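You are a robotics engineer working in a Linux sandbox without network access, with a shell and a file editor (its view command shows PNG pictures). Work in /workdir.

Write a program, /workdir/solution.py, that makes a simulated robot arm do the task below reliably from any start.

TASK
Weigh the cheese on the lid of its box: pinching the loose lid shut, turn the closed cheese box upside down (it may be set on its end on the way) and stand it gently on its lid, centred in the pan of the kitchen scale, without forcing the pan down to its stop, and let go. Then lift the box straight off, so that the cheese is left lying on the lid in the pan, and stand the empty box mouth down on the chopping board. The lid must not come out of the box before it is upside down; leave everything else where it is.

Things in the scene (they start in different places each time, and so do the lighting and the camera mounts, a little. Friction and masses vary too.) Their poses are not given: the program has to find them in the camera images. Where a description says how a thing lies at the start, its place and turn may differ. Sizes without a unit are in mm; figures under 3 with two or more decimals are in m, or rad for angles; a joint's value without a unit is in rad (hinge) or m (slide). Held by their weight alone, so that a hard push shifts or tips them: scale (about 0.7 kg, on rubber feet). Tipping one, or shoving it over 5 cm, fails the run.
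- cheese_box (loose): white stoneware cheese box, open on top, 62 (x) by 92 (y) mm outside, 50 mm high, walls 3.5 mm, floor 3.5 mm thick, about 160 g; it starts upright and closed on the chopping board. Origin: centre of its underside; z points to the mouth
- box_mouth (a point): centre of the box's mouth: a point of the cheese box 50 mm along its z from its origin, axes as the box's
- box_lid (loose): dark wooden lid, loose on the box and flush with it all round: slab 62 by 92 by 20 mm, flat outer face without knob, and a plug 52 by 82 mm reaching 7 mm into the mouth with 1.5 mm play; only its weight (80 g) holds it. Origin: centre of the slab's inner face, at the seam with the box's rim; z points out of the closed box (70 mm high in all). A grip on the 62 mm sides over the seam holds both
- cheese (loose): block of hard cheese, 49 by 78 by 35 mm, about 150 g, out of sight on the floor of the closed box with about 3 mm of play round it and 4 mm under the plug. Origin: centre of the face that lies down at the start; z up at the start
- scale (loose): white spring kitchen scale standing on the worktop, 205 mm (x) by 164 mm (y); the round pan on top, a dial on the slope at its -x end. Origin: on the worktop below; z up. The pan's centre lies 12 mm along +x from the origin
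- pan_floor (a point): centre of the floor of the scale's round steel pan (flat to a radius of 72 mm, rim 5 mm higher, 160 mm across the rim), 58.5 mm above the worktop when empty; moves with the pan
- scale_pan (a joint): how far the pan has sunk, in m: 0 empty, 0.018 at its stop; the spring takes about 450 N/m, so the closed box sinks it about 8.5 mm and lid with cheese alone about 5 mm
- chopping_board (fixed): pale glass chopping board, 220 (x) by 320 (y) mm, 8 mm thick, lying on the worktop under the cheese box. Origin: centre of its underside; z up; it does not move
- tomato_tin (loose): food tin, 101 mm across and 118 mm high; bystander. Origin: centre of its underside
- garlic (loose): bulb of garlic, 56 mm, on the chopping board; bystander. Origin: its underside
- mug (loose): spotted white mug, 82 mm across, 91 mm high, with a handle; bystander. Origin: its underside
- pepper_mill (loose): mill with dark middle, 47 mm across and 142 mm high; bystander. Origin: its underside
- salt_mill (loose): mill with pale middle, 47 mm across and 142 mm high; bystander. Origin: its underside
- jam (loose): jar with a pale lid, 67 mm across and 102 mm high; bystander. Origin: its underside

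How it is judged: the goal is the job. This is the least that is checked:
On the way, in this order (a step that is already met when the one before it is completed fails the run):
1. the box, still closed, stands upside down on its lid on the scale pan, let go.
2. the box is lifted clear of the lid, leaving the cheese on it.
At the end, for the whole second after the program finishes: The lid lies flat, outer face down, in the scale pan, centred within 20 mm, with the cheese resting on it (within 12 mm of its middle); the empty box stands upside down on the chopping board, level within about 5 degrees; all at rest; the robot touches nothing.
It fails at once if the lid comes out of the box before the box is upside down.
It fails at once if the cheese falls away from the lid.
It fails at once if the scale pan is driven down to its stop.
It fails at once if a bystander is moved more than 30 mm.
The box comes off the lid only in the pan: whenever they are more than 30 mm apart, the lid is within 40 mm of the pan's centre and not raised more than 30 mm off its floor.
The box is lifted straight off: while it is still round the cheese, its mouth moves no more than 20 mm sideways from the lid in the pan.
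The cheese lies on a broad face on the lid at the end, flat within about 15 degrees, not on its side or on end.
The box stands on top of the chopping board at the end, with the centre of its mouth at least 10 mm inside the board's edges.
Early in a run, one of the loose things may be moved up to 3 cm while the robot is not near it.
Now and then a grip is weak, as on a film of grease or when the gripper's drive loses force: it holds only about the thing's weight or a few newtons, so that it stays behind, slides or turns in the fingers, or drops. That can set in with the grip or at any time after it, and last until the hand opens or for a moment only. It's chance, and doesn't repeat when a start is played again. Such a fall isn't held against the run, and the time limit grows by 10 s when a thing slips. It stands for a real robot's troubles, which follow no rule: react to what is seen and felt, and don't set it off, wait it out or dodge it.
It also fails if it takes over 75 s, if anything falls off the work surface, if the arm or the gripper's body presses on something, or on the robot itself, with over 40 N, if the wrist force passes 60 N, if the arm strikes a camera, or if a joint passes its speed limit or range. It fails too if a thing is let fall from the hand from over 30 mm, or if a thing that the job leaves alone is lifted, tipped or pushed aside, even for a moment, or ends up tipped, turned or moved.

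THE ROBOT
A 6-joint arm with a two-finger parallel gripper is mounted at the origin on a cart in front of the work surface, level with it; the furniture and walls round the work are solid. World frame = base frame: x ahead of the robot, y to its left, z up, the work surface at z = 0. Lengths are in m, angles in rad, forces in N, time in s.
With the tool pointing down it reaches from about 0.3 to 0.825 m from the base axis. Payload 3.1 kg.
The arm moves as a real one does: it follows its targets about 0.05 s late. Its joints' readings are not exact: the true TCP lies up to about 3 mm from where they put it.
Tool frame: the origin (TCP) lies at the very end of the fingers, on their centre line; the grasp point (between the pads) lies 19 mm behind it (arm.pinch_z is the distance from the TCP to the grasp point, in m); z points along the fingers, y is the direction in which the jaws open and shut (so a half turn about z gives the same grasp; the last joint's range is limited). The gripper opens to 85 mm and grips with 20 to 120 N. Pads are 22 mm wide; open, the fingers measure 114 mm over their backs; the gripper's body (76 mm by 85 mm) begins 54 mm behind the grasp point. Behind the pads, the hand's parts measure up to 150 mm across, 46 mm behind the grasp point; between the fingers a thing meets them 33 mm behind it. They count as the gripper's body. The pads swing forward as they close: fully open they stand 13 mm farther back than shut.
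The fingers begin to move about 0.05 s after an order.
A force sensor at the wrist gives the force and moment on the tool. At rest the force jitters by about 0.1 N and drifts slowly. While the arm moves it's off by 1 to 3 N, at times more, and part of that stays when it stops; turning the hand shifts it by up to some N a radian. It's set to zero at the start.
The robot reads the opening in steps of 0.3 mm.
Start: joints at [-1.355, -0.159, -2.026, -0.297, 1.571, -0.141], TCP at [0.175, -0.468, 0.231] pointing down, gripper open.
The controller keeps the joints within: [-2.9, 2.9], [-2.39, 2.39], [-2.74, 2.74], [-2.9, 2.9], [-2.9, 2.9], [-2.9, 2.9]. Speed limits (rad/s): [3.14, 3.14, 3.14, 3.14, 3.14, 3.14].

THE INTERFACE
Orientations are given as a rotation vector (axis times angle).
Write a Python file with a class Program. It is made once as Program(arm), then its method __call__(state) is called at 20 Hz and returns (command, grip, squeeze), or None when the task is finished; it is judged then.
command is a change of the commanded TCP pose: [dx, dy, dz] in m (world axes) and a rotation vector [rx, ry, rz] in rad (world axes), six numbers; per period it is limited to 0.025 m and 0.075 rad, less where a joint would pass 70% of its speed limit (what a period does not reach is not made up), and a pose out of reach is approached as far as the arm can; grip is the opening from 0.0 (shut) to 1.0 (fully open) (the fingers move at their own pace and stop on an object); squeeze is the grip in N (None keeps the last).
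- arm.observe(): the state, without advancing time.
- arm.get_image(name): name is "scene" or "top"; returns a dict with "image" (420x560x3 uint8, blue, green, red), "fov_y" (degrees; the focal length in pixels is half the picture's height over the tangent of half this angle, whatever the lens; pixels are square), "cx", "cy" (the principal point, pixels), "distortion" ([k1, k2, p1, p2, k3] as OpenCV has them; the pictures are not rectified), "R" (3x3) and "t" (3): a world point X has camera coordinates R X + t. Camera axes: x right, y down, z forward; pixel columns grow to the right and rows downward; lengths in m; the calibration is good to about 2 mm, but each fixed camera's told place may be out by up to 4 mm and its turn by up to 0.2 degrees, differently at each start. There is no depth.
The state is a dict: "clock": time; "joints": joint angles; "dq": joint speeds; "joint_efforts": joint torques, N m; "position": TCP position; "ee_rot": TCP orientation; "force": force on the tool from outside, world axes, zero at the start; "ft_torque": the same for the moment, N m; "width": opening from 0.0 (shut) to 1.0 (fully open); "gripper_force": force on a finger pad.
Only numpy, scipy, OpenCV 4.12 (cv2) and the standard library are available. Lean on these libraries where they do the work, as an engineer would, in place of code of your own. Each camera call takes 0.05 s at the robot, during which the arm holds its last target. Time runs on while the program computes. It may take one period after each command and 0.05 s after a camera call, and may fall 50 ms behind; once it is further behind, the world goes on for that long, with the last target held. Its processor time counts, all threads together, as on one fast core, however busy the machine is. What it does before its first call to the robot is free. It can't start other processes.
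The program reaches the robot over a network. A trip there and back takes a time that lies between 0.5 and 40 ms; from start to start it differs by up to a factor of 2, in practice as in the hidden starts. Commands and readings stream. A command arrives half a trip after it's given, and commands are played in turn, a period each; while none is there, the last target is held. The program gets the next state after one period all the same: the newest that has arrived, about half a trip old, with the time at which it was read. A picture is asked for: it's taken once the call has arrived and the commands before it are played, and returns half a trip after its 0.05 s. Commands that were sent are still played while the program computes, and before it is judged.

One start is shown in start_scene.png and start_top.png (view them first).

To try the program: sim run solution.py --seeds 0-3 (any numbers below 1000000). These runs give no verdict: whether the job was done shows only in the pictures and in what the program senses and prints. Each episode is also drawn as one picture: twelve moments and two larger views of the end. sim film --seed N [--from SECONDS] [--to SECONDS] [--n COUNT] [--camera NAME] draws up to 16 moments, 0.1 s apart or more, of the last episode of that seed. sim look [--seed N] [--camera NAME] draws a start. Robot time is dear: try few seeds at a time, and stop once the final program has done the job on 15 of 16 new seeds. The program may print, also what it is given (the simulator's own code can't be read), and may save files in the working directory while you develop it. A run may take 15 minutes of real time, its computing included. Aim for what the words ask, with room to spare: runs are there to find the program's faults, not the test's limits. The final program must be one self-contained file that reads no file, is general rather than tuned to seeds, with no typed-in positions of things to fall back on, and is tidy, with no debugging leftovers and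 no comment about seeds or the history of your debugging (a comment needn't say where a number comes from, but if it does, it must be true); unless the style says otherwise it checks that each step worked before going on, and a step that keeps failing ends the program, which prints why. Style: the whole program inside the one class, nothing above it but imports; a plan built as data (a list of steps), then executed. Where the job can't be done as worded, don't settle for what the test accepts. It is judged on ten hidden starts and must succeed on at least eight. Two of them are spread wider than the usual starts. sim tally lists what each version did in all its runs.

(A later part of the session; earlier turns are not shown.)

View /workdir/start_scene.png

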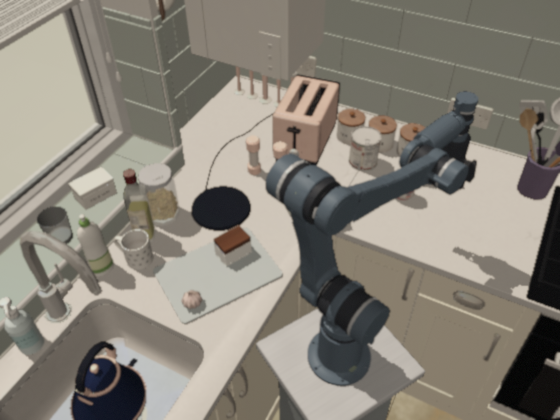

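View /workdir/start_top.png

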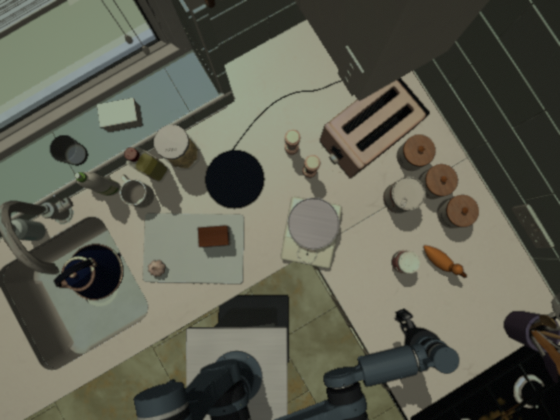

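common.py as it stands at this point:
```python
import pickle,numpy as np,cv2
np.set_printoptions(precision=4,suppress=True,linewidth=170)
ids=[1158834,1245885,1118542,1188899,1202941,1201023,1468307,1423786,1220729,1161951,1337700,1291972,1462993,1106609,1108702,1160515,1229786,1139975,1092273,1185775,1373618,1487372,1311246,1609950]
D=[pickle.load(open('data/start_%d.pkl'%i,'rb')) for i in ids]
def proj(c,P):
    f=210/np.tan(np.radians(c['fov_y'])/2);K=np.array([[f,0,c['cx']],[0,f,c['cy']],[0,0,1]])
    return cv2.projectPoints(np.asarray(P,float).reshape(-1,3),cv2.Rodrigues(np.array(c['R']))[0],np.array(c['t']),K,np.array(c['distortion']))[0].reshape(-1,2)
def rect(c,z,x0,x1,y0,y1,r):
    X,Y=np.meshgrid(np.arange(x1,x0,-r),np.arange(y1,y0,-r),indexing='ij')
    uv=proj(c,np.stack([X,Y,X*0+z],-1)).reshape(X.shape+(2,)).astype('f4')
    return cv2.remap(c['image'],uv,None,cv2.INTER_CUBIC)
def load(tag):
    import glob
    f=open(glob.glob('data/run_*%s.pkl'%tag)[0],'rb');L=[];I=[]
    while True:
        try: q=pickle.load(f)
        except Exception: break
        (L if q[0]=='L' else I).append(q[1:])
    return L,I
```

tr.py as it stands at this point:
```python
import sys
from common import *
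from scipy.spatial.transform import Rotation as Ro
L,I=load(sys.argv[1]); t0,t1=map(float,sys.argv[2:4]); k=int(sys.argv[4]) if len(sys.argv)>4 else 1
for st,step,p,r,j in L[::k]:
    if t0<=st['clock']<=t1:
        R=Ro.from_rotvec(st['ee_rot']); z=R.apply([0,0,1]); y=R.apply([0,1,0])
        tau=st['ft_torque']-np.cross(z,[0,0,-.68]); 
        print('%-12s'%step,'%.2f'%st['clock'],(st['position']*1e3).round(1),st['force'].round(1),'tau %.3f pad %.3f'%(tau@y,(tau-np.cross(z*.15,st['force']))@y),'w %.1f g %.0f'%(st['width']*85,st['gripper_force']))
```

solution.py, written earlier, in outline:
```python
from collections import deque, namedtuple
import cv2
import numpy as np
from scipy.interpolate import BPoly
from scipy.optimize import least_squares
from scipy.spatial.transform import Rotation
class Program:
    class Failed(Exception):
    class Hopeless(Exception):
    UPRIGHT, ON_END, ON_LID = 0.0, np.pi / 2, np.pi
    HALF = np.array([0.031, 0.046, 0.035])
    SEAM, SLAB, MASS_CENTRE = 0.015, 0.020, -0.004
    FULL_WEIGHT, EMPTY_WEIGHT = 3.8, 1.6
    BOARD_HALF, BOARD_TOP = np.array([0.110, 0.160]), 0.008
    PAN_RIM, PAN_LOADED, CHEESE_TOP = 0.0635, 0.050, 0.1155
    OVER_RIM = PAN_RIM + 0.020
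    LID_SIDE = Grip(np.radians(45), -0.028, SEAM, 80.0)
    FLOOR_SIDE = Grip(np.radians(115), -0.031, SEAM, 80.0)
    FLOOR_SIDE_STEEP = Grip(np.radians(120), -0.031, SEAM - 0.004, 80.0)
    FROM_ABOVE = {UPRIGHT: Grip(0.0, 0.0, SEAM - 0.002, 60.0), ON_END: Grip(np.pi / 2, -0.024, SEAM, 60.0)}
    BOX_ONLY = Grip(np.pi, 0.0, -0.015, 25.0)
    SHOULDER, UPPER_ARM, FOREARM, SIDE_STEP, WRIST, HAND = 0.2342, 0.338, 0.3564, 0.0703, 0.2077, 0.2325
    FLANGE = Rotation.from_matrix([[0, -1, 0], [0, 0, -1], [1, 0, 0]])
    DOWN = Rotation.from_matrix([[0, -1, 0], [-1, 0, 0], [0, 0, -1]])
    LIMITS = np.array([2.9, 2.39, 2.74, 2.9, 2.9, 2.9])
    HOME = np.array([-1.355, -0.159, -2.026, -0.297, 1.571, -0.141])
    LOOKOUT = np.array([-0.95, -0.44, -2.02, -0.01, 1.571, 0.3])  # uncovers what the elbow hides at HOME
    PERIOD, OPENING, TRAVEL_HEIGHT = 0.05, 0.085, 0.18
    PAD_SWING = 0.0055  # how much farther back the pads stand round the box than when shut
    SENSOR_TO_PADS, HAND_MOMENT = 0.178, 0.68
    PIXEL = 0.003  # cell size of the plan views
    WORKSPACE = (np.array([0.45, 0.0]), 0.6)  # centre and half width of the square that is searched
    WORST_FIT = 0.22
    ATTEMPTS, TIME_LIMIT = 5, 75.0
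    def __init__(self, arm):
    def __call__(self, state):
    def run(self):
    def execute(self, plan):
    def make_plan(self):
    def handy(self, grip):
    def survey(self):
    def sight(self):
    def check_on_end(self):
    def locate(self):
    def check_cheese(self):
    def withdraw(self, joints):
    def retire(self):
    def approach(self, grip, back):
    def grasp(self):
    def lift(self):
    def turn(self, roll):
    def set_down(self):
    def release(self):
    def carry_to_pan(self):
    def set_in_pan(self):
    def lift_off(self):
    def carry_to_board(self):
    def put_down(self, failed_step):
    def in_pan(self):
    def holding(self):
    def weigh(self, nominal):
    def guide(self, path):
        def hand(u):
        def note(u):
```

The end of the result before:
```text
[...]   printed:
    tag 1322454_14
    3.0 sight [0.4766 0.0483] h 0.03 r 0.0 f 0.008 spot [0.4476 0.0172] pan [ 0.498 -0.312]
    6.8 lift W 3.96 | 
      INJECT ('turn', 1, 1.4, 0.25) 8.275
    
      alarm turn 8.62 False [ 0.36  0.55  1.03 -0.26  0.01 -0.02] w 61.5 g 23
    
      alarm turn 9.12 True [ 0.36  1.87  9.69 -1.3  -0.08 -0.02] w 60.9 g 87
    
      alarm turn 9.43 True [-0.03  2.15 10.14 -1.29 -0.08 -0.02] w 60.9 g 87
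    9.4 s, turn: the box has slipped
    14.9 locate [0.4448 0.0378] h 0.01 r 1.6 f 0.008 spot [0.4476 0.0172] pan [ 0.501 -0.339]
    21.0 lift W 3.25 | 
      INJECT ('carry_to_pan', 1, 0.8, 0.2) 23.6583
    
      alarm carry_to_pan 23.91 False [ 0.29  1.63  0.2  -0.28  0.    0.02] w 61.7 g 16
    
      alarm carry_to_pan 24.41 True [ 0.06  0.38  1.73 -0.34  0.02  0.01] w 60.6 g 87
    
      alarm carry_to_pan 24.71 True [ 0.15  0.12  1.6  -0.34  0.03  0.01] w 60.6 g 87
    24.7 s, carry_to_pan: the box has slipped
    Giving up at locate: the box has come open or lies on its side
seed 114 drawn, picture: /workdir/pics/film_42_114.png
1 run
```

```bash
cd /workdir; python3 -c "
from common import *
row=[];r2=[]
L,I=load('_11'); row=[cv2.resize(I[0][3]['image'][150:300,250:400],None,fx=3.2,fy=3.2,interpolation=2)]; r2=[cv2.resize(I[1][3]['image'][130:280,200:350],None,fx=3.2,fy=3.2,interpolation=2)]
for tag in('_12','_13','_14'):
    L,I=load(tag); I=[i for i in I if i[1]=='locate']
    row.append(cv2.resize(I[-2][3]['image'][170:300,190:320],(480,480),interpolation=2)); r2.append(cv2.resize(I[-3][3]['image'][160:290,190:320],(480,480),interpolation=2))
cv2.imwrite('m.png',np.vstack([np.hstack(row),np.hstack(r2)]))
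"; python3 tr.py _12 38.3 47 3;  python3 tr.py _13 19.2 25.5 2
```

View /workdir/m.png

```text
set_in_pan   38.42 [ 530.3 -217.4   80.9] [ 0.2 -0.3 -3.6] tau -0.726 pad -0.251 w 60.9 g 88
set_in_pan   38.57 [ 530.3 -217.4   80.7] [ 0.2 -0.5 -3.7] tau -0.710 pad -0.240 w 60.9 g 88
set_in_pan   38.72 [ 530.5 -216.8   80.6] [ 0.   0.  -4.1] tau -0.762 pad -0.200 w 61.2 g 48
set_in_pan   38.87 [ 531.1 -216.3   81.1] [-0.2 -0.8 -1.2] tau -0.276 pad -0.157 w 61.7 g 5
set_in_pan   39.02 [ 531.2 -216.    79.2] [ 0.1 -0.3  0.1] tau -0.046 pad -0.076 w 61.7 g 0
put_down     39.17 [ 531.2 -215.9   79. ] [-0.1 -0.6 -0.1] tau -0.010 pad -0.030 w 61.7 g 0
put_down     39.32 [ 531.2 -215.8   78.8] [-0.1 -0.5  0. ] tau -0.000 pad -0.039 w 61.7 g 0
put_down     39.47 [ 531.3 -215.8   78.8] [-0.3 -0.6  0.1] tau -0.005 pad -0.064 w 61.7 g 0
put_down     39.62 [ 531.3 -215.8   78.8] [-0.1 -0.6  0.1] tau -0.013 pad -0.063 w 61.7 g 0
put_down     39.77 [ 531.2 -215.7   78.5] [ 0.5 -0.8  0.3] tau 0.014 pad -0.079 w 61.7 g 0
put_down     39.92 [ 531.4 -215.8   80.9] [ 0.5 -1.  -0.9] tau -0.076 pad -0.009 w 61.7 g 0
put_down     40.07 [ 531.8 -215.8   95.8] [-1.2 -1.8 -1.8] tau -0.076 pad 0.052 w 61.7 g 0
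put_down     40.22 [ 531.8 -215.8  107.4] [ 0.1 -0.6  0.4] tau 0.010 pad -0.077 w 61.7 g 0
put_down     40.37 [ 530.3 -213.7  107.7] [ 0.7 -2.9 -0.6] tau 0.139 pad 0.042 w 61.7 g 1
put_down     40.52 [ 526.9 -204.7  107.4] [ 0.5 -1.2  0.6] tau 0.131 pad -0.020 w 61.7 g 1
put_down     40.67 [ 521.2 -190.1  107.5] [ 2.2 -4.3  0.2] tau 0.381 pad 0.079 w 61.7 g 5
put_down     40.82 [ 514.2 -171.1  108.7] [ 5.9 -5.9 -1.7] tau 0.553 pad 0.410 w 61.7 g 7
put_down     40.97 [ 505.2 -147.5  108.3] [ 4.1 -3.3 -1.1] tau 0.256 pad 0.199 w 61.7 g 6
put_down     41.12 [ 495.3 -121.5  108.8] [ 2.6 -2.6 -0.3] tau -0.029 pad -0.157 w 61.7 g 3
put_down     41.27 [483.7 -94.  108.1] [ 1.6  1.3 -0.9] tau -0.210 pad -0.006 w 61.7 g 3
put_down     41.42 [469.4 -65.8 105. ] [-0.9 -0.3 -1.8] tau -0.334 pad -0.109 w 61.7 g 1
put_down     41.57 [459.  -38.1 105.4] [ 0.6  0.2 -2.6] tau -0.177 pad 0.186 w 61.7 g 1
put_down     41.72 [448.9 -12.  105.6] [ 0.  -0.9 -2.2] tau -0.240 pad 0.008 w 61.7 g 3
put_down     41.87 [439.8  11.7 105.6] [-0.2 -0.  -0.6] tau -0.087 pad -0.007 w 61.7 g 0
put_down     42.02 [432.5  32.1 106.9] [-0.7 -0.2  0.3] tau -0.001 pad -0.054 w 61.7 g 0
put_down     42.17 [427.   49.2 108.9] [ 0.2  0.3 -0.2] tau 0.002 pad 0.044 w 61.7 g 0
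put_down     42.32 [423.8  59.  109.1] [-0.1  0.3 -0.4] tau 0.007 pad 0.075 w 61.7 g 0
put_down     42.47 [423.9  61.  108.6] [ 0.5 -0.2  0.3] tau 0.031 pad -0.021 w 61.7 g 0
put_down     42.62 [423.7  61.1 105.2] [ 0.8 -0.1  0.2] tau 0.013 pad -0.026 w 61.7 g 0
put_down     42.77 [425.5  61.1 103. ] [-0.2 -0.4  0.4] tau -0.004 pad -0.082 w 61.7 g 0
put_down     42.92 [426.5  60.8 100.5] [ 0.1 -0.6  0.2] tau 0.012 pad -0.054 w 61.7 g 0
put_down     43.07 [425.6  60.   96.6] [ 0.1 -0.1  0.2] tau 0.009 pad -0.022 w 61.7 g 0
put_down     43.22 [425.2  59.6  93.2] [-0.1 -0.1 -0.5] tau -0.013 pad 0.056 w 61.7 g 0
put_down     43.37 [425.   59.5  90.1] [ 0.1 -0.8 -0.3] tau -0.016 pad -0.031 w 61.7 g 0
put_down     43.52 [424.9  59.5  87. ] [ 0.5 -0.6  0.3] tau 0.001 pad -0.081 w 61.7 g 0
put_down     43.67 [424.8  59.5  83.9] [ 0.1 -0.3  0.1] tau -0.003 pad -0.027 w 61.7 g 0
put_down     43.82 [424.8  59.5  80.9] [ 0.  -0.3 -0.4] tau 0.011 pad 0.047 w 61.7 g 0
put_down     43.97 [424.8  59.5  77.9] [ 0.3 -0.6  0. ] tau 0.004 pad -0.039 w 61.7 g 0
put_down     44.12 [424.8  59.5  74.9] [ 0.3 -0.5 -0.4] tau -0.005 pad 0.020 w 61.7 g 0
put_down     44.27 [424.8  59.5  71.9] [-0.4 -1.   0.4] tau 0.001 pad -0.114 w 61.7 g 0
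put_down     44.42 [424.8  59.5  68.9] [-0.2 -0.3  0.7] tau -0.002 pad -0.123 w 61.7 g 0
put_down     44.57 [424.8  59.5  65.9] [ 0.2 -0.5  0.8] tau 0.072 pad -0.073 w 61.7 g 0
put_down     44.72 [426.9  59.3  65.1] [-1.2  0.2  7.8] tau 1.314 pad 0.263 w 61.7 g 4
put_down     44.87 [427.7  59.4  64.8] [-0.6 -1.1 10.2] tau 1.765 pad 0.308 w 61.7 g 5
release      45.02 [427.8  59.4  64.8] [-0.3 -0.9 10.7] tau 1.762 pad 0.248 w 61.7 g 5
release      45.17 [427.4  58.9  64.3] [-0.4 -1.6  5.3] tau 0.906 pad 0.083 w 68.8 g 3
release      45.32 [425.4  57.4  62.2] [-1.2 -0.3  2.6] tau 0.517 pad 0.138 w 84.9 g 2
release      45.47 [425.6  57.5  62.3] [ 0.2 -0.4  3.1] tau 0.472 pad 0.029 w 84.9 g 1
release      45.62 [424.4  57.5  62.5] [ 0.1 -2.2  3.6] tau 0.682 pad 0.063 w 84.9 g 2
release      45.77 [422.3  74.7  68.3] [-0.2 -0.2  0.9] tau -0.001 pad -0.130 w 84.9 g 0
release      45.92 [423.3  98.6  79.5] [2.4 0.6 1.1] tau 0.020 pad -0.090 w 84.9 g 0
release      46.07 [423.1 117.2  86.7] [ 0.3  0.2 -0.8] tau 0.022 pad 0.137 w 84.9 g 0
release      46.22 [424.  116.6  87.8] [-0.   0.1  0. ] tau 0.001 pad 0.005 w 84.9 g 0
release      46.37 [425.1 116.1  88.6] [-0.2 -0.2  0.6] tau -0.017 pad -0.117 w 84.9 g 0
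locate       46.52 [425.  117.1  89.1] [-0.1 -0.6 -0.1] tau 0.002 pad -0.021 w 84.9 g 0
locate       46.67 [423.6 116.9 102.3] [ 0.2 -1.1 -2.5] tau -0.045 pad 0.233 w 84.9 g 0
locate       46.82 [424.6 117.6 134.5] [-2.1 -1.1 -0.1] tau 0.003 pad -0.056 w 84.9 g 0
locate       46.97 [425.3 118.  165.2] [-0.1  0.2  0.8] tau 0.053 pad -0.049 w 84.9 g 0
turn         19.22 [428.1  82.2  64. ] [-0.1  0.3 -3. ] tau -0.420 pad -0.188 w 60.9 g 89
turn         19.32 [427.9  80.1  60.1] [-0.9 -0.8 -3.4] tau -0.524 pad -0.330 w 60.9 g 89
turn         19.42 [427.9  78.2  56.6] [-0.6  0.4 -4.7] tau -0.597 pad -0.087 w 60.9 g 89
turn         19.52 [428.3  76.5  54. ] [-1.5  0.  -2. ] tau -0.103 pad 0.132 w 61.7 g 2
turn         19.62 [428.6  74.5  51.6] [-2.2  0.8 -0.5] tau -0.161 pad -0.004 w 61.7 g 1
turn         19.72 [428.9  73.4  50. ] [ 0.3  1.6 -0. ] tau -0.045 pad 0.089 w 61.7 g 0
turn         19.82 [429.2  72.3  49.7] [-0.6  0.3 -0.1] tau -0.009 pad 0.028 w 61.7 g 0
turn         19.92 [429.2  71.4  49.5] [-0.3  0.5 -0.2] tau -0.002 pad 0.067 w 61.7 g 0
turn         20.02 [429.1  70.5  49. ] [-0.2  0.5 -0.2] tau -0.003 pad 0.060 w 61.7 g 0
turn         20.12 [429.2  69.1  48.6] [-0.1  0.3 -0.4] tau 0.004 pad 0.074 w 61.7 g 0
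turn         20.22 [429.2  68.1  48.3] [-0.   0.4 -0.6] tau -0.009 pad 0.101 w 61.7 g 0
turn         20.32 [429.2  67.3  48.2] [-0.4  0.2  0.1] tau -0.013 pad -0.001 w 61.7 g 0
put_down     20.42 [429.3  66.9  48.1] [-0.7  0.3 -0.2] tau -0.015 pad 0.044 w 61.7 g 0
put_down     20.52 [429.3  66.7  48.1] [-0.3  0.3 -0.3] tau -0.018 pad 0.051 w 61.7 g 0
put_down     20.62 [429.3  66.6  48.1] [-0.1  0.2 -0.2] tau -0.006 pad 0.030 w 61.7 g 0
put_down     20.72 [429.3  66.6  48.1] [-0.3  0.2 -0.4] tau -0.005 pad 0.064 w 61.7 g 0
put_down     20.82 [429.3  66.6  48.1] [-0.4  0.1 -0.3] tau -0.028 pad 0.018 w 61.7 g 0
put_down     20.92 [428.8  64.9  47.3] [ 0.7 -1.   1.5] tau 0.048 pad -0.228 w 61.7 g 0
put_down     21.02 [427.4  62.1  43.7] [0.2 0.7 0.1] tau 0.003 pad 0.043 w 61.7 g 0
put_down     21.12 [427.7  60.9  41.6] [ 1.2  0.  -0.7] tau -0.013 pad 0.074 w 61.7 g 0
put_down     21.22 [427.7  60.4  39.3] [-0.4  0.8 -0.9] tau -0.033 pad 0.139 w 61.7 g 0
put_down     21.32 [427.6  60.8  37.6] [-0.7  0.3  0.1] tau -0.012 pad -0.006 w 61.7 g 0
put_down     21.42 [427.9  61.5  35.9] [-1.   0.2  1.2] tau 0.263 pad 0.118 w 61.7 g 1
put_down     21.52 [429.4  62.5  35.2] [-1.2  0.4  5.2] tau 0.919 pad 0.241 w 61.7 g 3
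put_down     21.62 [430.2  62.8  35.1] [-1.1  0.2  5. ] tau 0.921 pad 0.256 w 61.7 g 3
put_down     21.72 [430.8  62.9  35.1] [-1.4  0.6  5.5] tau 0.928 pad 0.230 w 61.7 g 3
put_down     21.82 [431.1  62.9  34.9] [-1.7  0.2  7.7] tau 1.292 pad 0.270 w 61.7 g 4
put_down     21.92 [431.5  63.   34.8] [-1.3  0.1  9.3] tau 1.543 pad 0.287 w 61.7 g 5
put_down     22.02 [432.   63.1  34.7] [-1.3 -0.1  9.2] tau 1.573 pad 0.326 w 61.7 g 5
release      22.12 [432.   63.1  34.7] [-1.  -0.4  9.2] tau 1.562 pad 0.292 w 61.7 g 5
release      22.22 [431.8  63.1  34.6] [-1.2  0.2  6.2] tau 1.193 pad 0.360 w 64.1 g 3
release      22.32 [430.5  63.1  32.9] [-0.6 -0.1  3.8] tau 0.668 pad 0.143 w 77.8 g 2
release      22.42 [430.2  63.   32.5] [-0.3  0.4  1.4] tau 0.222 pad 0.064 w 84.9 g 1
release      22.52 [430.1  63.2  32.3] [ 0.1 -0.6  2.1] tau 0.397 pad 0.081 w 84.9 g 1
release      22.62 [430.   63.4  32.3] [ 0.4 -0.2  2.6] tau 0.524 pad 0.155 w 84.9 g 1
release      22.72 [429.4  63.6  32.5] [0.9 0.1 3.2] tau 0.636 pad 0.202 w 84.9 g 2
release      22.82 [425.6  74.4  34.6] [-0.4 -0.3 -1.9] tau -0.037 pad 0.202 w 84.9 g 0
release      22.92 [424.1  89.7  41.5] [ 0.4  0.2 -0.4] tau -0.007 pad 0.060 w 84.9 g 0
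release      23.02 [422.7 105.4  48.8] [ 0.3  0.9 -0.7] tau -0.009 pad 0.146 w 84.9 g 0
release      23.12 [421.1 118.7  54. ] [-0.1  1.1 -0.9] tau -0.007 pad 0.178 w 84.9 g 0
release      23.22 [420.6 121.8  55.7] [-0.4 -0.9  0.2] tau 0.012 pad -0.061 w 84.9 g 0
release      23.32 [420.9 120.3  56.4] [-0.3 -0.2  0. ] tau -0.005 pad -0.021 w 84.9 g 0
release      23.42 [421.3 120.3  57.4] [-0.7  0.3  0. ] tau -0.001 pad 0.022 w 84.9 g 0
locate       23.52 [421.8 120.7  58.3] [-0.5  0.2 -0.2] tau -0.009 pad 0.027 w 84.9 g 0
locate       23.62 [421.5 120.6  59.4] [-0.2  0.7 -1.5] tau -0.065 pad 0.182 w 84.9 g 0
locate       23.72 [420.9 120.6  69.2] [ 0.6  1.3 -1.6] tau -0.066 pad 0.230 w 84.9 g 0
locate       23.82 [421.4 121.1  89.1] [-2.3 -0.4 -2. ] tau -0.037 pad 0.230 w 84.9 g 0
locate       23.92 [421.7 121.4 114. ] [-0.7  0.  -1.9] tau -0.013 pad 0.252 w 84.9 g 0
locate       24.02 [422.  121.6 139.9] [-0.1  2.3  1.2] tau 0.014 pad 0.003 w 84.9 g 0
locate       24.12 [422.3 121.8 162.3] [-1.   2.5  0.9] tau 0.036 pad 0.084 w 84.9 g 0
locate       24.22 [422.5 121.9 177.2] [-0.1  2.4  0.7] tau 0.059 pad 0.114 w 84.9 g 0
locate       24.32 [422.1 121.9 180.5] [-1.   0.5  0.4] tau 0.025 pad 0.011 w 84.9 g 0
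locate       24.42 [421.3 119.1 179.5] [-4.2  2.6 -2.3] tau -0.082 pad 0.449 w 84.9 g 0
locate       24.52 [424.5 105.2 179.2] [-0.7  2.2  0.4] tau -0.048 pad 0.051 w 84.9 g 0
locate       24.62 [429.   85.4 179.6] [-0.2  0.9  0.8] tau -0.044 pad -0.077 w 84.9 g 0
locate       24.72 [432.6  59.5 179.1] [ 0.5  0.5 -1.7] tau -0.028 pad 0.218 w 84.9 g 0
locate       24.82 [434.8  28.7 177.9] [0.9 1.4 0.1] tau -0.017 pad 0.068 w 84.9 g 0
locate       24.92 [435.1  -5.8 176.8] [-0.1 -0.2 -4.1] tau -0.022 pad 0.410 w 84.9 g 0
locate       25.02 [433.2 -43.2 176. ] [ 1.5  1.5 -1.1] tau -0.019 pad 0.204 w 84.9 g 0
locate       25.12 [428.5 -82.6 175.6] [-0.4  1.9  0.5] tau -0.003 pad 0.187 w 84.9 g 0
locate       25.22 [ 420.8 -123.2  175.8] [ 0.9  0.5 -0.5] tau -0.010 pad 0.060 w 84.9 g 0
locate       25.32 [ 409.9 -164.3  176.9] [-2.7  0.1 -2.3] tau 0.008 pad 0.227 w 84.9 g 0
locate       25.42 [ 395.9 -205.3  179. ] [ 1.7 -0.6 -1.1] tau 0.011 pad -0.093 w 84.9 g 0
```

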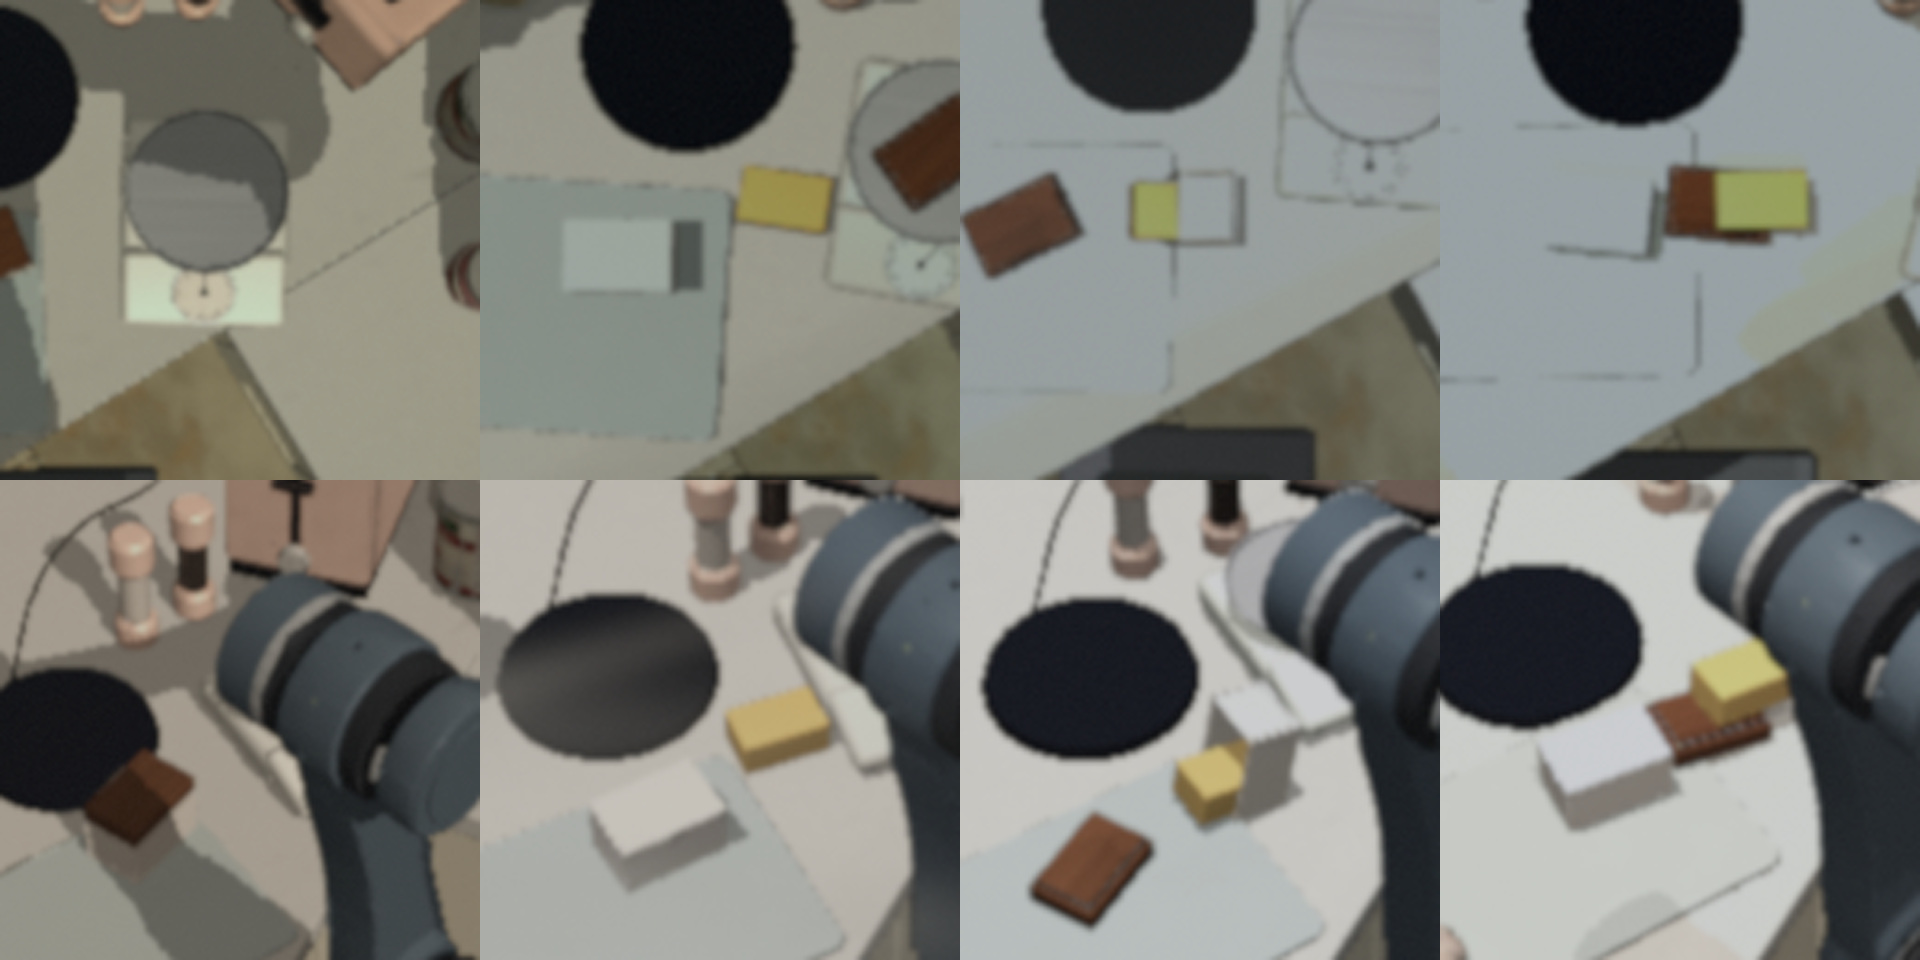

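```bash
cd /workdir; mkdir -p looks; python3 -c "
from common import *
for n in('top','scene'):
  print(np.std([np.r_[d[n]['fov_y'],d[n]['cx'],d[n]['cy'],-d[n]['R'].T@d[n]['t'],d[n]['distortion'][0]] for d in D],0))"
time (for s in $(seq 200 359); do f=$(sim look --seed $s --camera top | awk '{print $2}'); mv $f looks/top_$s.png; done); ls looks | wc -l
```

```text
[0.     0.     0.     0.0117 0.0082 0.0139 0.    ]
[0.     0.     0.     0.0107 0.0107 0.0105 0.    ]
160

real	7m15.742s
user	0m3.887s
sys	0m0.971s
```

```bash
cd /workdir; cat > t6.py <<'E'
from common import *; from solution import Program; import glob,sys,os
class A:
    pinch_z=.0187
    def get_image(s,n): return s.d
S=[(f[10:13],dict(D[0]['top'],image=cv2.imread(f))) for f in sorted(glob.glob('looks/top_*'))]+[('d%d'%i,d['top']) for i,d in enumerate(D)]+[('111',load('_11')[1][0][3])]
import cv2 as _c; orig=_c.minMaxLoc; rec=[]
def mm(a,*k):
    r=orig(a,*k); rec.append((r,a)); return r
_c.minMaxLoc=mm
R=[]
for name,sh in S:
    a=A(); a.d=sh; P=Program(a); t=P.shot('top'); rec.clear()
    P.pan=P.find_pan(t,*P.WORKSPACE); r,sc=rec[-1]; sc=sc.copy(); cv2.circle(sc,r[3],10,0,-1); ps,p2=r[1],sc.max()
    if P.pan is None: P.pan=np.array([.5,-.25]); print(name,'NO PAN')
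    try:
        P.box=P.find_box([t],[0],[.008],*P.WORKSPACE); m=P.misfit([t],P.box); rec.clear()
        P.board=P.find_board(t,P.box.xy); bs=np.array([x[0][1]**.25 for x in rec]); k=bs.argmax(); b2=max(bs[:max(k-4,1)].max(),bs[min(k+5,89):].max()); P.spot=P.free_spot(t)
    except P.Failed as e: print(name,e); continue
    R.append((name,ps,p2,m,bs.max(),b2,*P.pan,*P.box.xy,np.degrees(P.box.heading-P.bearing(P.box.xy)),*P.board[0],np.degrees(P.board[1]),*(P.spot-P.board[0]),P.handy(P.LID_SIDE)))
X=np.array([r[1:] for r in R],float); N=np.array([r[0] for r in R])
for i,n in enumerate('pan pan2 misfit board board2 px py bx by askew Bx By Byaw sx sy handy'.split()):
    o=X[:,i].argsort(); print(n,X[o[:4],i],N[o[:4]],X[o[-4:],i],N[o[-4:]])
o=(X[:,0]-X[:,1]).argsort()[:10]; print(N[o],X[o,:2].T)
ims=dict(S); cv2.imwrite('m.png',np.vstack([np.hstack([cv2.resize(ims[n]['image'][150:300,250:400],None,fx=2.5,fy=2.5,interpolation=2) for n in N[o[j:j+5]]]) for j in(0,5)]))
E
python3 t6.py
```

View /workdir/m.png

```text
208 NO PAN
217 NO PAN
221 NO PAN
234 NO PAN
283 NO PAN
316 NO PAN
333 NO PAN
343 NO PAN
111 NO PAN
pan [0.2045 0.2253 0.2256 0.2315] ['316' '343' '333' '208'] [0.8414 0.842  0.8433 0.8717] ['273' '303' 'd6' '264']
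pan2 [0.1737 0.1737 0.1756 0.1762] ['309' '250' '249' '342'] [0.252  0.2529 0.265  0.2733] ['241' '356' '306' '271']
misfit [0.0114 0.0138 0.0147 0.0154] ['354' '322' '329' '340'] [0.0433 0.0435 0.0502 0.051 ] ['291' '279' '217' '342']
board [0.3441 0.3478 0.3574 0.3608] ['335' '243' '351' 'd23'] [0.5519 0.5582 0.5615 0.5711] ['d19' '309' '311' 'd1']
board2 [0.1319 0.1324 0.1341 0.1362] ['251' '308' 'd4' '284'] [0.2336 0.2355 0.2382 0.2539] ['333' '248' 'd2' '207']
px [0.435 0.441 0.447 0.453] ['332' '220' 'd11' '288'] [0.582 0.585 0.591 0.597] ['275' '289' '325' '315']
py [-0.354 -0.354 -0.351 -0.348] ['300' 'd5' '331' '344'] [-0.171 -0.171 -0.156 -0.147] ['349' '319' '327' '211']
bx [0.4129 0.4187 0.419  0.4262] ['279' '209' '248' 'd11'] [0.5112 0.5184 0.5244 0.5252] ['315' '216' '215' '208']
by [-0.0143 -0.0053  0.0026  0.0036] ['215' '240' '111' 'd16'] [0.1192 0.1222 0.1242 0.1311] ['359' '321' '304' '200']
askew [-33.8055 -32.6661 -32.2319 -32.0171] ['304' '248' '281' '356'] [16.6761 16.817  17.5732 20.3837] ['276' '341' '246' '111']
Bx [0.3739 0.3796 0.3801 0.3824] ['279' '310' '271' '329'] [0.4504 0.4564 0.4572 0.4667] ['276' '216' '302' '215']
By [0.0888 0.0944 0.0967 0.101 ] ['215' '301' '240' '284'] [0.1707 0.1727 0.173  0.1748] ['304' '200' '202' '256']
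Byaw [-6. -6. -6. -4.] ['283' '264' '336' '203'] [6. 6. 6. 6.] ['301' '337' '357' '359']
sx [-0.0061  0.0239  0.024   0.024 ] ['220' '288' '264' '283'] [0.0416 0.0416 0.0416 0.0416] ['326' '357' '301' '337']
sy [-0.087  -0.087  -0.087  -0.0861] ['283' '264' '336' '203'] [-0.0801 -0.0801 -0.0801 -0.0801] ['301' '214' '337' '357']
handy [0. 0. 1. 1.] ['248' '279' '202' '200'] [1. 1. 1. 1.] ['d21' 'd22' 'd23' '111']
['333' '316' '217' '208' '343' '234' '221' '283' '111' '307'] [[0.2256 0.2045 0.2555 0.2315 0.2253 0.2674 0.286  0.3018 0.3131 0.337 ]
 [0.2119 0.1891 0.2216 0.1968 0.1856 0.2076 0.1922 0.1927 0.1923 0.2087]]
```

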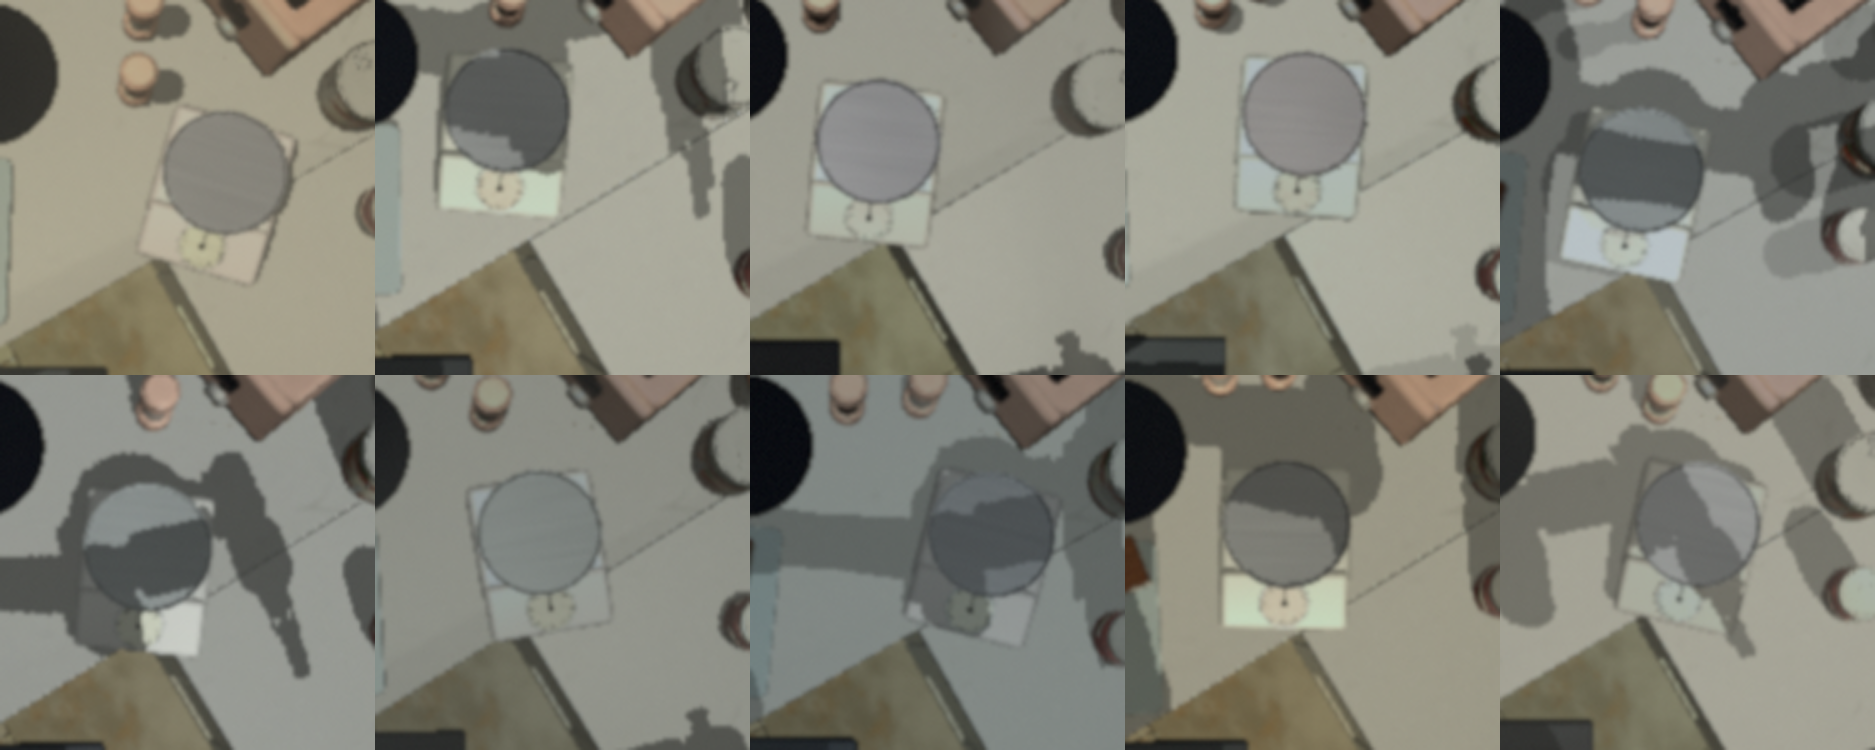

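```bash
cd /workdir; cat > t7.py <<'E'
from common import *; from solution import Program; import glob,time
class A: pinch_z=.0187
P=Program(A)
S=[(f[10:13],dict(D[0]['top'],image=cv2.imread(f))) for f in sorted(glob.glob('looks/top_*'))]+[('d%d'%i,d['top']) for i,d in enumerate(D)]+[('111',load('_11')[1][0][3])]
for tag in '_2 _3 _4 _5 _6 _7 _8 _10'.split(): S+=[(tag+i[1],i[3]) for i in load(tag)[1] if i[1] in('carry_to_pan','check_on_end')]
def score(shot,R,thr,sig,flat):
    grey=np.log(shot["image"].mean(2,dtype=np.float32)+10)
    view,place=P.plan_view(shot,grey,np.array([.45,0]),.6,.0635)
    sm=cv2.GaussianBlur(view,(0,0),sig) if sig else view
    xx,xy,yy=(cv2.Sobel(sm,-1,a,2-a,scale=.25) for a in(2,1,0))
    sc=np.zeros_like(view); n=24
    for a in np.arange(n)*np.pi/n:
        c,s=float(np.cos(a)),float(np.sin(a))
        across=c*c*xx+2*c*s*xy+s*s*yy
        line=np.clip((across-flat*np.abs(xx+yy-across))/thr,0,1)
        for r in(R,-R): sc+=cv2.warpAffine(line,np.c_[np.eye(2),-r/.003*np.array([c,s])],view.shape)/(2*n)
    return sc,place,view
for R,thr,sig,flat in[(.077,.03,.6,1),(.078,.03,.6,1),(.076,.03,.6,1),(.077,.015,.6,1),(.077,.02,.8,2),(.077,.03,0,2)]:
    out=[];t=time.time()
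    for n,sh in S:
        sc,place,view=score(sh,R,thr,sig,flat); _,b,_,at=cv2.minMaxLoc(sc); cv2.circle(sc,at,10,0,-1); _,b2,_,at2=cv2.minMaxLoc(sc); out.append((b,b2,*place(at),*place(at2)))
    X=np.array(out); o=(X[:,0]-X[:,1]).argsort()[:4]
    print(R,thr,sig,flat,'min',X[:,0].min().round(2),'med',np.median(X[:,0]).round(2),'max2',X[:,1].max().round(2),'bad',(X[:,3]>-.12).sum(),(time.time()-t)/len(S),[S[i][0] for i in o]); print(X[o])
E
python3 t7.py
```

```text
0.077 0.03 0.6 1 min 0.49 med 0.86 max2 0.88 bad 96 0.03555690471212662 ['235', 'd21', '299', '242']
[[ 0.8096  0.8094  0.507  -0.186   0.342   0.465 ]
 [ 0.8138  0.8131  0.336   0.441   0.456  -0.303 ]
 [ 0.8544  0.8532  0.546  -0.207   0.348   0.444 ]
 [ 0.7693  0.7677  0.342   0.423   0.558  -0.252 ]]
0.078 0.03 0.6 1 min 0.51 med 0.85 max2 0.88 bad 125 0.035111683518139286 ['329', '210', '261', '214']
[[ 0.8265  0.8262  0.309   0.441   0.537  -0.207 ]
 [ 0.8381  0.8369  0.492  -0.255   0.339   0.465 ]
 [ 0.8642  0.8628  0.543  -0.237   0.351   0.444 ]
 [ 0.8607  0.8592  0.558  -0.231   0.309   0.432 ]]
0.076 0.03 0.6 1 min 0.54 med 0.86 max2 0.86 bad 84 0.03496507744290935 ['325', '349', '_8carry_to_pan', 'd10']
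[[ 0.822   0.8219  0.336   0.444   0.591  -0.204 ]
 [ 0.8114  0.8111  0.567  -0.171   0.324   0.465 ]
 [ 0.8124  0.8104  0.519  -0.207   0.327   0.432 ]
 [ 0.8351  0.831   0.513  -0.201   0.333   0.441 ]]
0.077 0.015 0.6 1 min 0.54 med 0.89 max2 0.89 bad 82 0.03404826074097287 ['d21', '250', '329', '348']
[[ 0.8437  0.8429  0.336   0.441   0.456  -0.303 ]
 [ 0.8697  0.8659  0.564  -0.213   0.345   0.447 ]
 [ 0.8281  0.8229  0.309   0.441   0.537  -0.207 ]
 [ 0.8379  0.8325  0.462  -0.33    0.321   0.456 ]]
0.077 0.02 0.8 2 min 0.47 med 0.84 max2 0.85 bad 83 0.03449221392769126 ['_3check_on_end', '350', 'd2', '274']
[[ 0.4674  0.4648  0.474  -0.339   0.096  -0.066 ]
 [ 0.8389  0.8359  0.537  -0.228   0.324   0.45  ]
 [ 0.7749  0.771   0.333   0.441   0.492  -0.195 ]
 [ 0.775   0.7704  0.516  -0.21    0.354   0.432 ]]
0.077 0.03 0 2 min 0.44 med 0.78 max2 0.79 bad 95 0.03590393540871084 ['206', '_3check_on_end', '220', '351']
[[ 0.7242  0.7224  0.324   0.462   0.549  -0.177 ]
 [ 0.4405  0.4365 -0.018   0.024   0.096  -0.066 ]
 [ 0.7435  0.7395  0.324   0.435   0.441  -0.336 ]
 [ 0.7971  0.7893  0.354   0.432   0.516  -0.234 ]]
```

```bash
cd /workdir; python3 - <<'E'
s=open('t7.py').read()
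s=s.replace("    view,place=P.plan","    raw=shot['image'].mean(2,dtype=np.float32); rv=P.plan_view(shot,raw,np.array([.45,0]),.6,.0635)[0]; global br; br=cv2.blur(rv,(35,35))/np.median(rv[133:267,133:267])\n    grey=grey-MIX*cv2.morphologyEx(grey,cv2.MORPH_CLOSE,np.ones((5,5)))\n    view,place=P.plan")
s=s.replace("for R,thr,sig,flat in[(.077,.03,.6,1),(.078,.03,.6,1),(.076,.03,.6,1),(.077,.015,.6,1),(.077,.02,.8,2),(.077,.03,0,2)]","for R,thr,sig,flat,MIX,G in[(.077,.02,.6,1,0,.35),(.077,.02,.6,1,1,0),(.077,.02,.6,1,1,.35),(.077,.01,.6,2,1,.35),(.077,.02,.6,2,.8,.35)]")
s=s.replace("flat); _,b","flat); sc[br<G]=0; _,b").replace("*place(at2)))","*place(at2),br[at[::-1]],br[at2[::-1]]))").replace("print(X[o])","print(X[o],X[:,6].min())")
open('t7.py','w').write(s)
E
python3 t7.py
```

```text
0.077 0.02 0.6 1 min 0.52 med 0.87 max2 0.81 bad 8 0.040354833080993954 ['329', '_5check_on_end', '_3check_on_end', 'd20']
[[ 0.8091  0.8081  0.537  -0.207   0.309   0.441   1.0048  0.3825]
 [ 0.5363  0.5316  0.369  -0.24    0.306  -0.126   0.9098  0.8768]
 [ 0.5174  0.5107  0.096  -0.066   0.405  -0.267   0.4518  0.9331]
 [ 0.6127  0.5618  0.504  -0.201   0.012  -0.006   1.23    0.3832]] 0.3507005572319031
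0.077 0.02 0.6 1 min 0.33 med 0.8 max2 0.49 bad 0 0.03869454659039701 ['343', '234', 'd20', '316']
[[ 0.3446  0.342   0.501  -0.192  -0.006   0.048   0.8222  0.2343]
 [ 0.3318  0.3291  0.495  -0.198   0.831  -0.498   1.0307  1.0526]
 [ 0.5047  0.4906  0.504  -0.204   0.33    0.435   1.2292  0.2744]
 [ 0.4518  0.4269  0.573  -0.177   0.342   0.456   0.7515  0.2815]] 0.7237328886985779
0.077 0.02 0.6 1 min 0.33 med 0.8 max2 0.43 bad 0 0.040191224558436454 ['234', '343', '281', '_2check_on_end']
[[ 0.3318  0.3291  0.495  -0.198   0.831  -0.498   1.0307  1.0526]
 [ 0.3446  0.3403  0.501  -0.192  -0.024  -0.306   0.8222  0.3739]
 [ 0.4596  0.4208  0.489  -0.312   0.333   0.453   0.9046  0.4729]
 [ 0.3489  0.3083  0.384  -0.246   0.684  -0.345   0.8642  1.383 ]] 0.7237328886985779
0.077 0.01 0.6 2 min 0.31 med 0.76 max2 0.42 bad 0 0.04126826922098795 ['343', '281', '234', '_2check_on_end']
[[ 0.3187  0.3128  0.57   -0.486  -0.024  -0.306   0.8203  0.3739]
 [ 0.4228  0.4152  0.492  -0.315   0.333   0.453   0.9048  0.4729]
 [ 0.3109  0.3012  0.495  -0.198   0.831  -0.501   1.0307  1.0663]
 [ 0.3139  0.288   0.384  -0.246   0.696  -0.339   0.8642  1.3922]] 0.723617434501648
0.077 0.02 0.6 2 min 0.35 med 0.75 max2 0.55 bad 5 0.040256560738406964 ['354', '_5check_on_end', '343', '_3check_on_end']
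[[ 0.5491  0.5484  0.33    0.432   0.501  -0.183   0.3835  1.0178]
 [ 0.3691  0.3451  0.369  -0.24    0.309  -0.126   0.9098  0.8843]
 [ 0.3465  0.3126  0.501  -0.192   0.567  -0.486   0.8222  0.8191]
 [ 0.3839  0.3482  0.474  -0.339   0.405  -0.267   1.0902  0.9331]] 0.3567473888397217
```

```bash
cd /workdir; python3 - <<'E'
s=open('t7.py').read()
s=s.replace("if i[1] in('carry_to_pan','check_on_end')","if i[1] in('carry_to_pan','check_on_end') and i[2]=='top'")
s=s.replace("sc[br<G]=0;","sc*=np.clip((br-.3)/G,0,1);")
i=s.index("in[(.077"); j=s.index("]:",i)
s=s[:i]+"in[(.077,.02,.6,1,0,.4),(.076,.02,.6,1,0,.4),(.077,.012,.6,2,0,.4),(.077,.02,.6,1,.4,.4)"+s[j:]
open('t7.py','w').write(s)
E
python3 t7.py
```

```text
0.077 0.02 0.6 1 min 0.56 med 0.87 max2 0.58 bad 0 0.04113680820174629 ['234', '267', '233', '271']
[[ 0.5867  0.4733  0.501  -0.195   0.528  -0.18    1.0701  1.1702]
 [ 0.5592  0.4329  0.501  -0.252   0.303  -0.333   1.1215  1.1893]
 [ 0.6     0.4467  0.552  -0.21    0.6    -0.51    1.3313  1.0884]
 [ 0.6287  0.4651  0.483  -0.279   0.6    -0.495   1.0197  0.8743]] 0.723617434501648
0.076 0.02 0.6 1 min 0.53 med 0.87 max2 0.6 bad 0 0.0393291705756018 ['233', '234', 'd20', 'd14']
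[[ 0.5268  0.4735  0.549  -0.216   0.6    -0.51    1.3297  1.0884]
 [ 0.5429  0.445   0.504  -0.195   0.531  -0.18    1.087   1.1708]
 [ 0.5682  0.4481  0.504  -0.204   0.732   0.171   1.2292  1.1551]
 [ 0.7344  0.5997  0.453  -0.228   0.621  -0.48    1.0061  0.8418]] 0.7216071486473083
0.077 0.012 0.6 2 min 0.54 med 0.83 max2 0.54 bad 0 0.040217964782327566 ['234', '343', '267', '233']
[[ 0.5491  0.4462  0.501  -0.198   0.528  -0.183   1.0647  1.1696]
 [ 0.5853  0.4815  0.501  -0.192   0.537  -0.201   0.8222  0.8681]
 [ 0.5354  0.4088  0.501  -0.252   0.303  -0.333   1.1215  1.1893]
 [ 0.5594  0.4079  0.552  -0.21    0.594   0.351   1.3313  1.0858]] 0.723617434501648
0.077 0.02 0.6 1 min 0.53 med 0.85 max2 0.55 bad 0 0.04088750466477448 ['234', '221', '283', '333']
[[ 0.5345  0.452   0.501  -0.195   0.528  -0.18    1.0701  1.1702]
 [ 0.5814  0.4525  0.513  -0.219   0.759   0.099   0.9492  0.9872]
 [ 0.5485  0.3998  0.513  -0.315   0.768   0.057   0.7236  1.0792]
 [ 0.5712  0.4203  0.492  -0.297   0.633  -0.489   0.8555  0.8658]] 0.723617434501648
```

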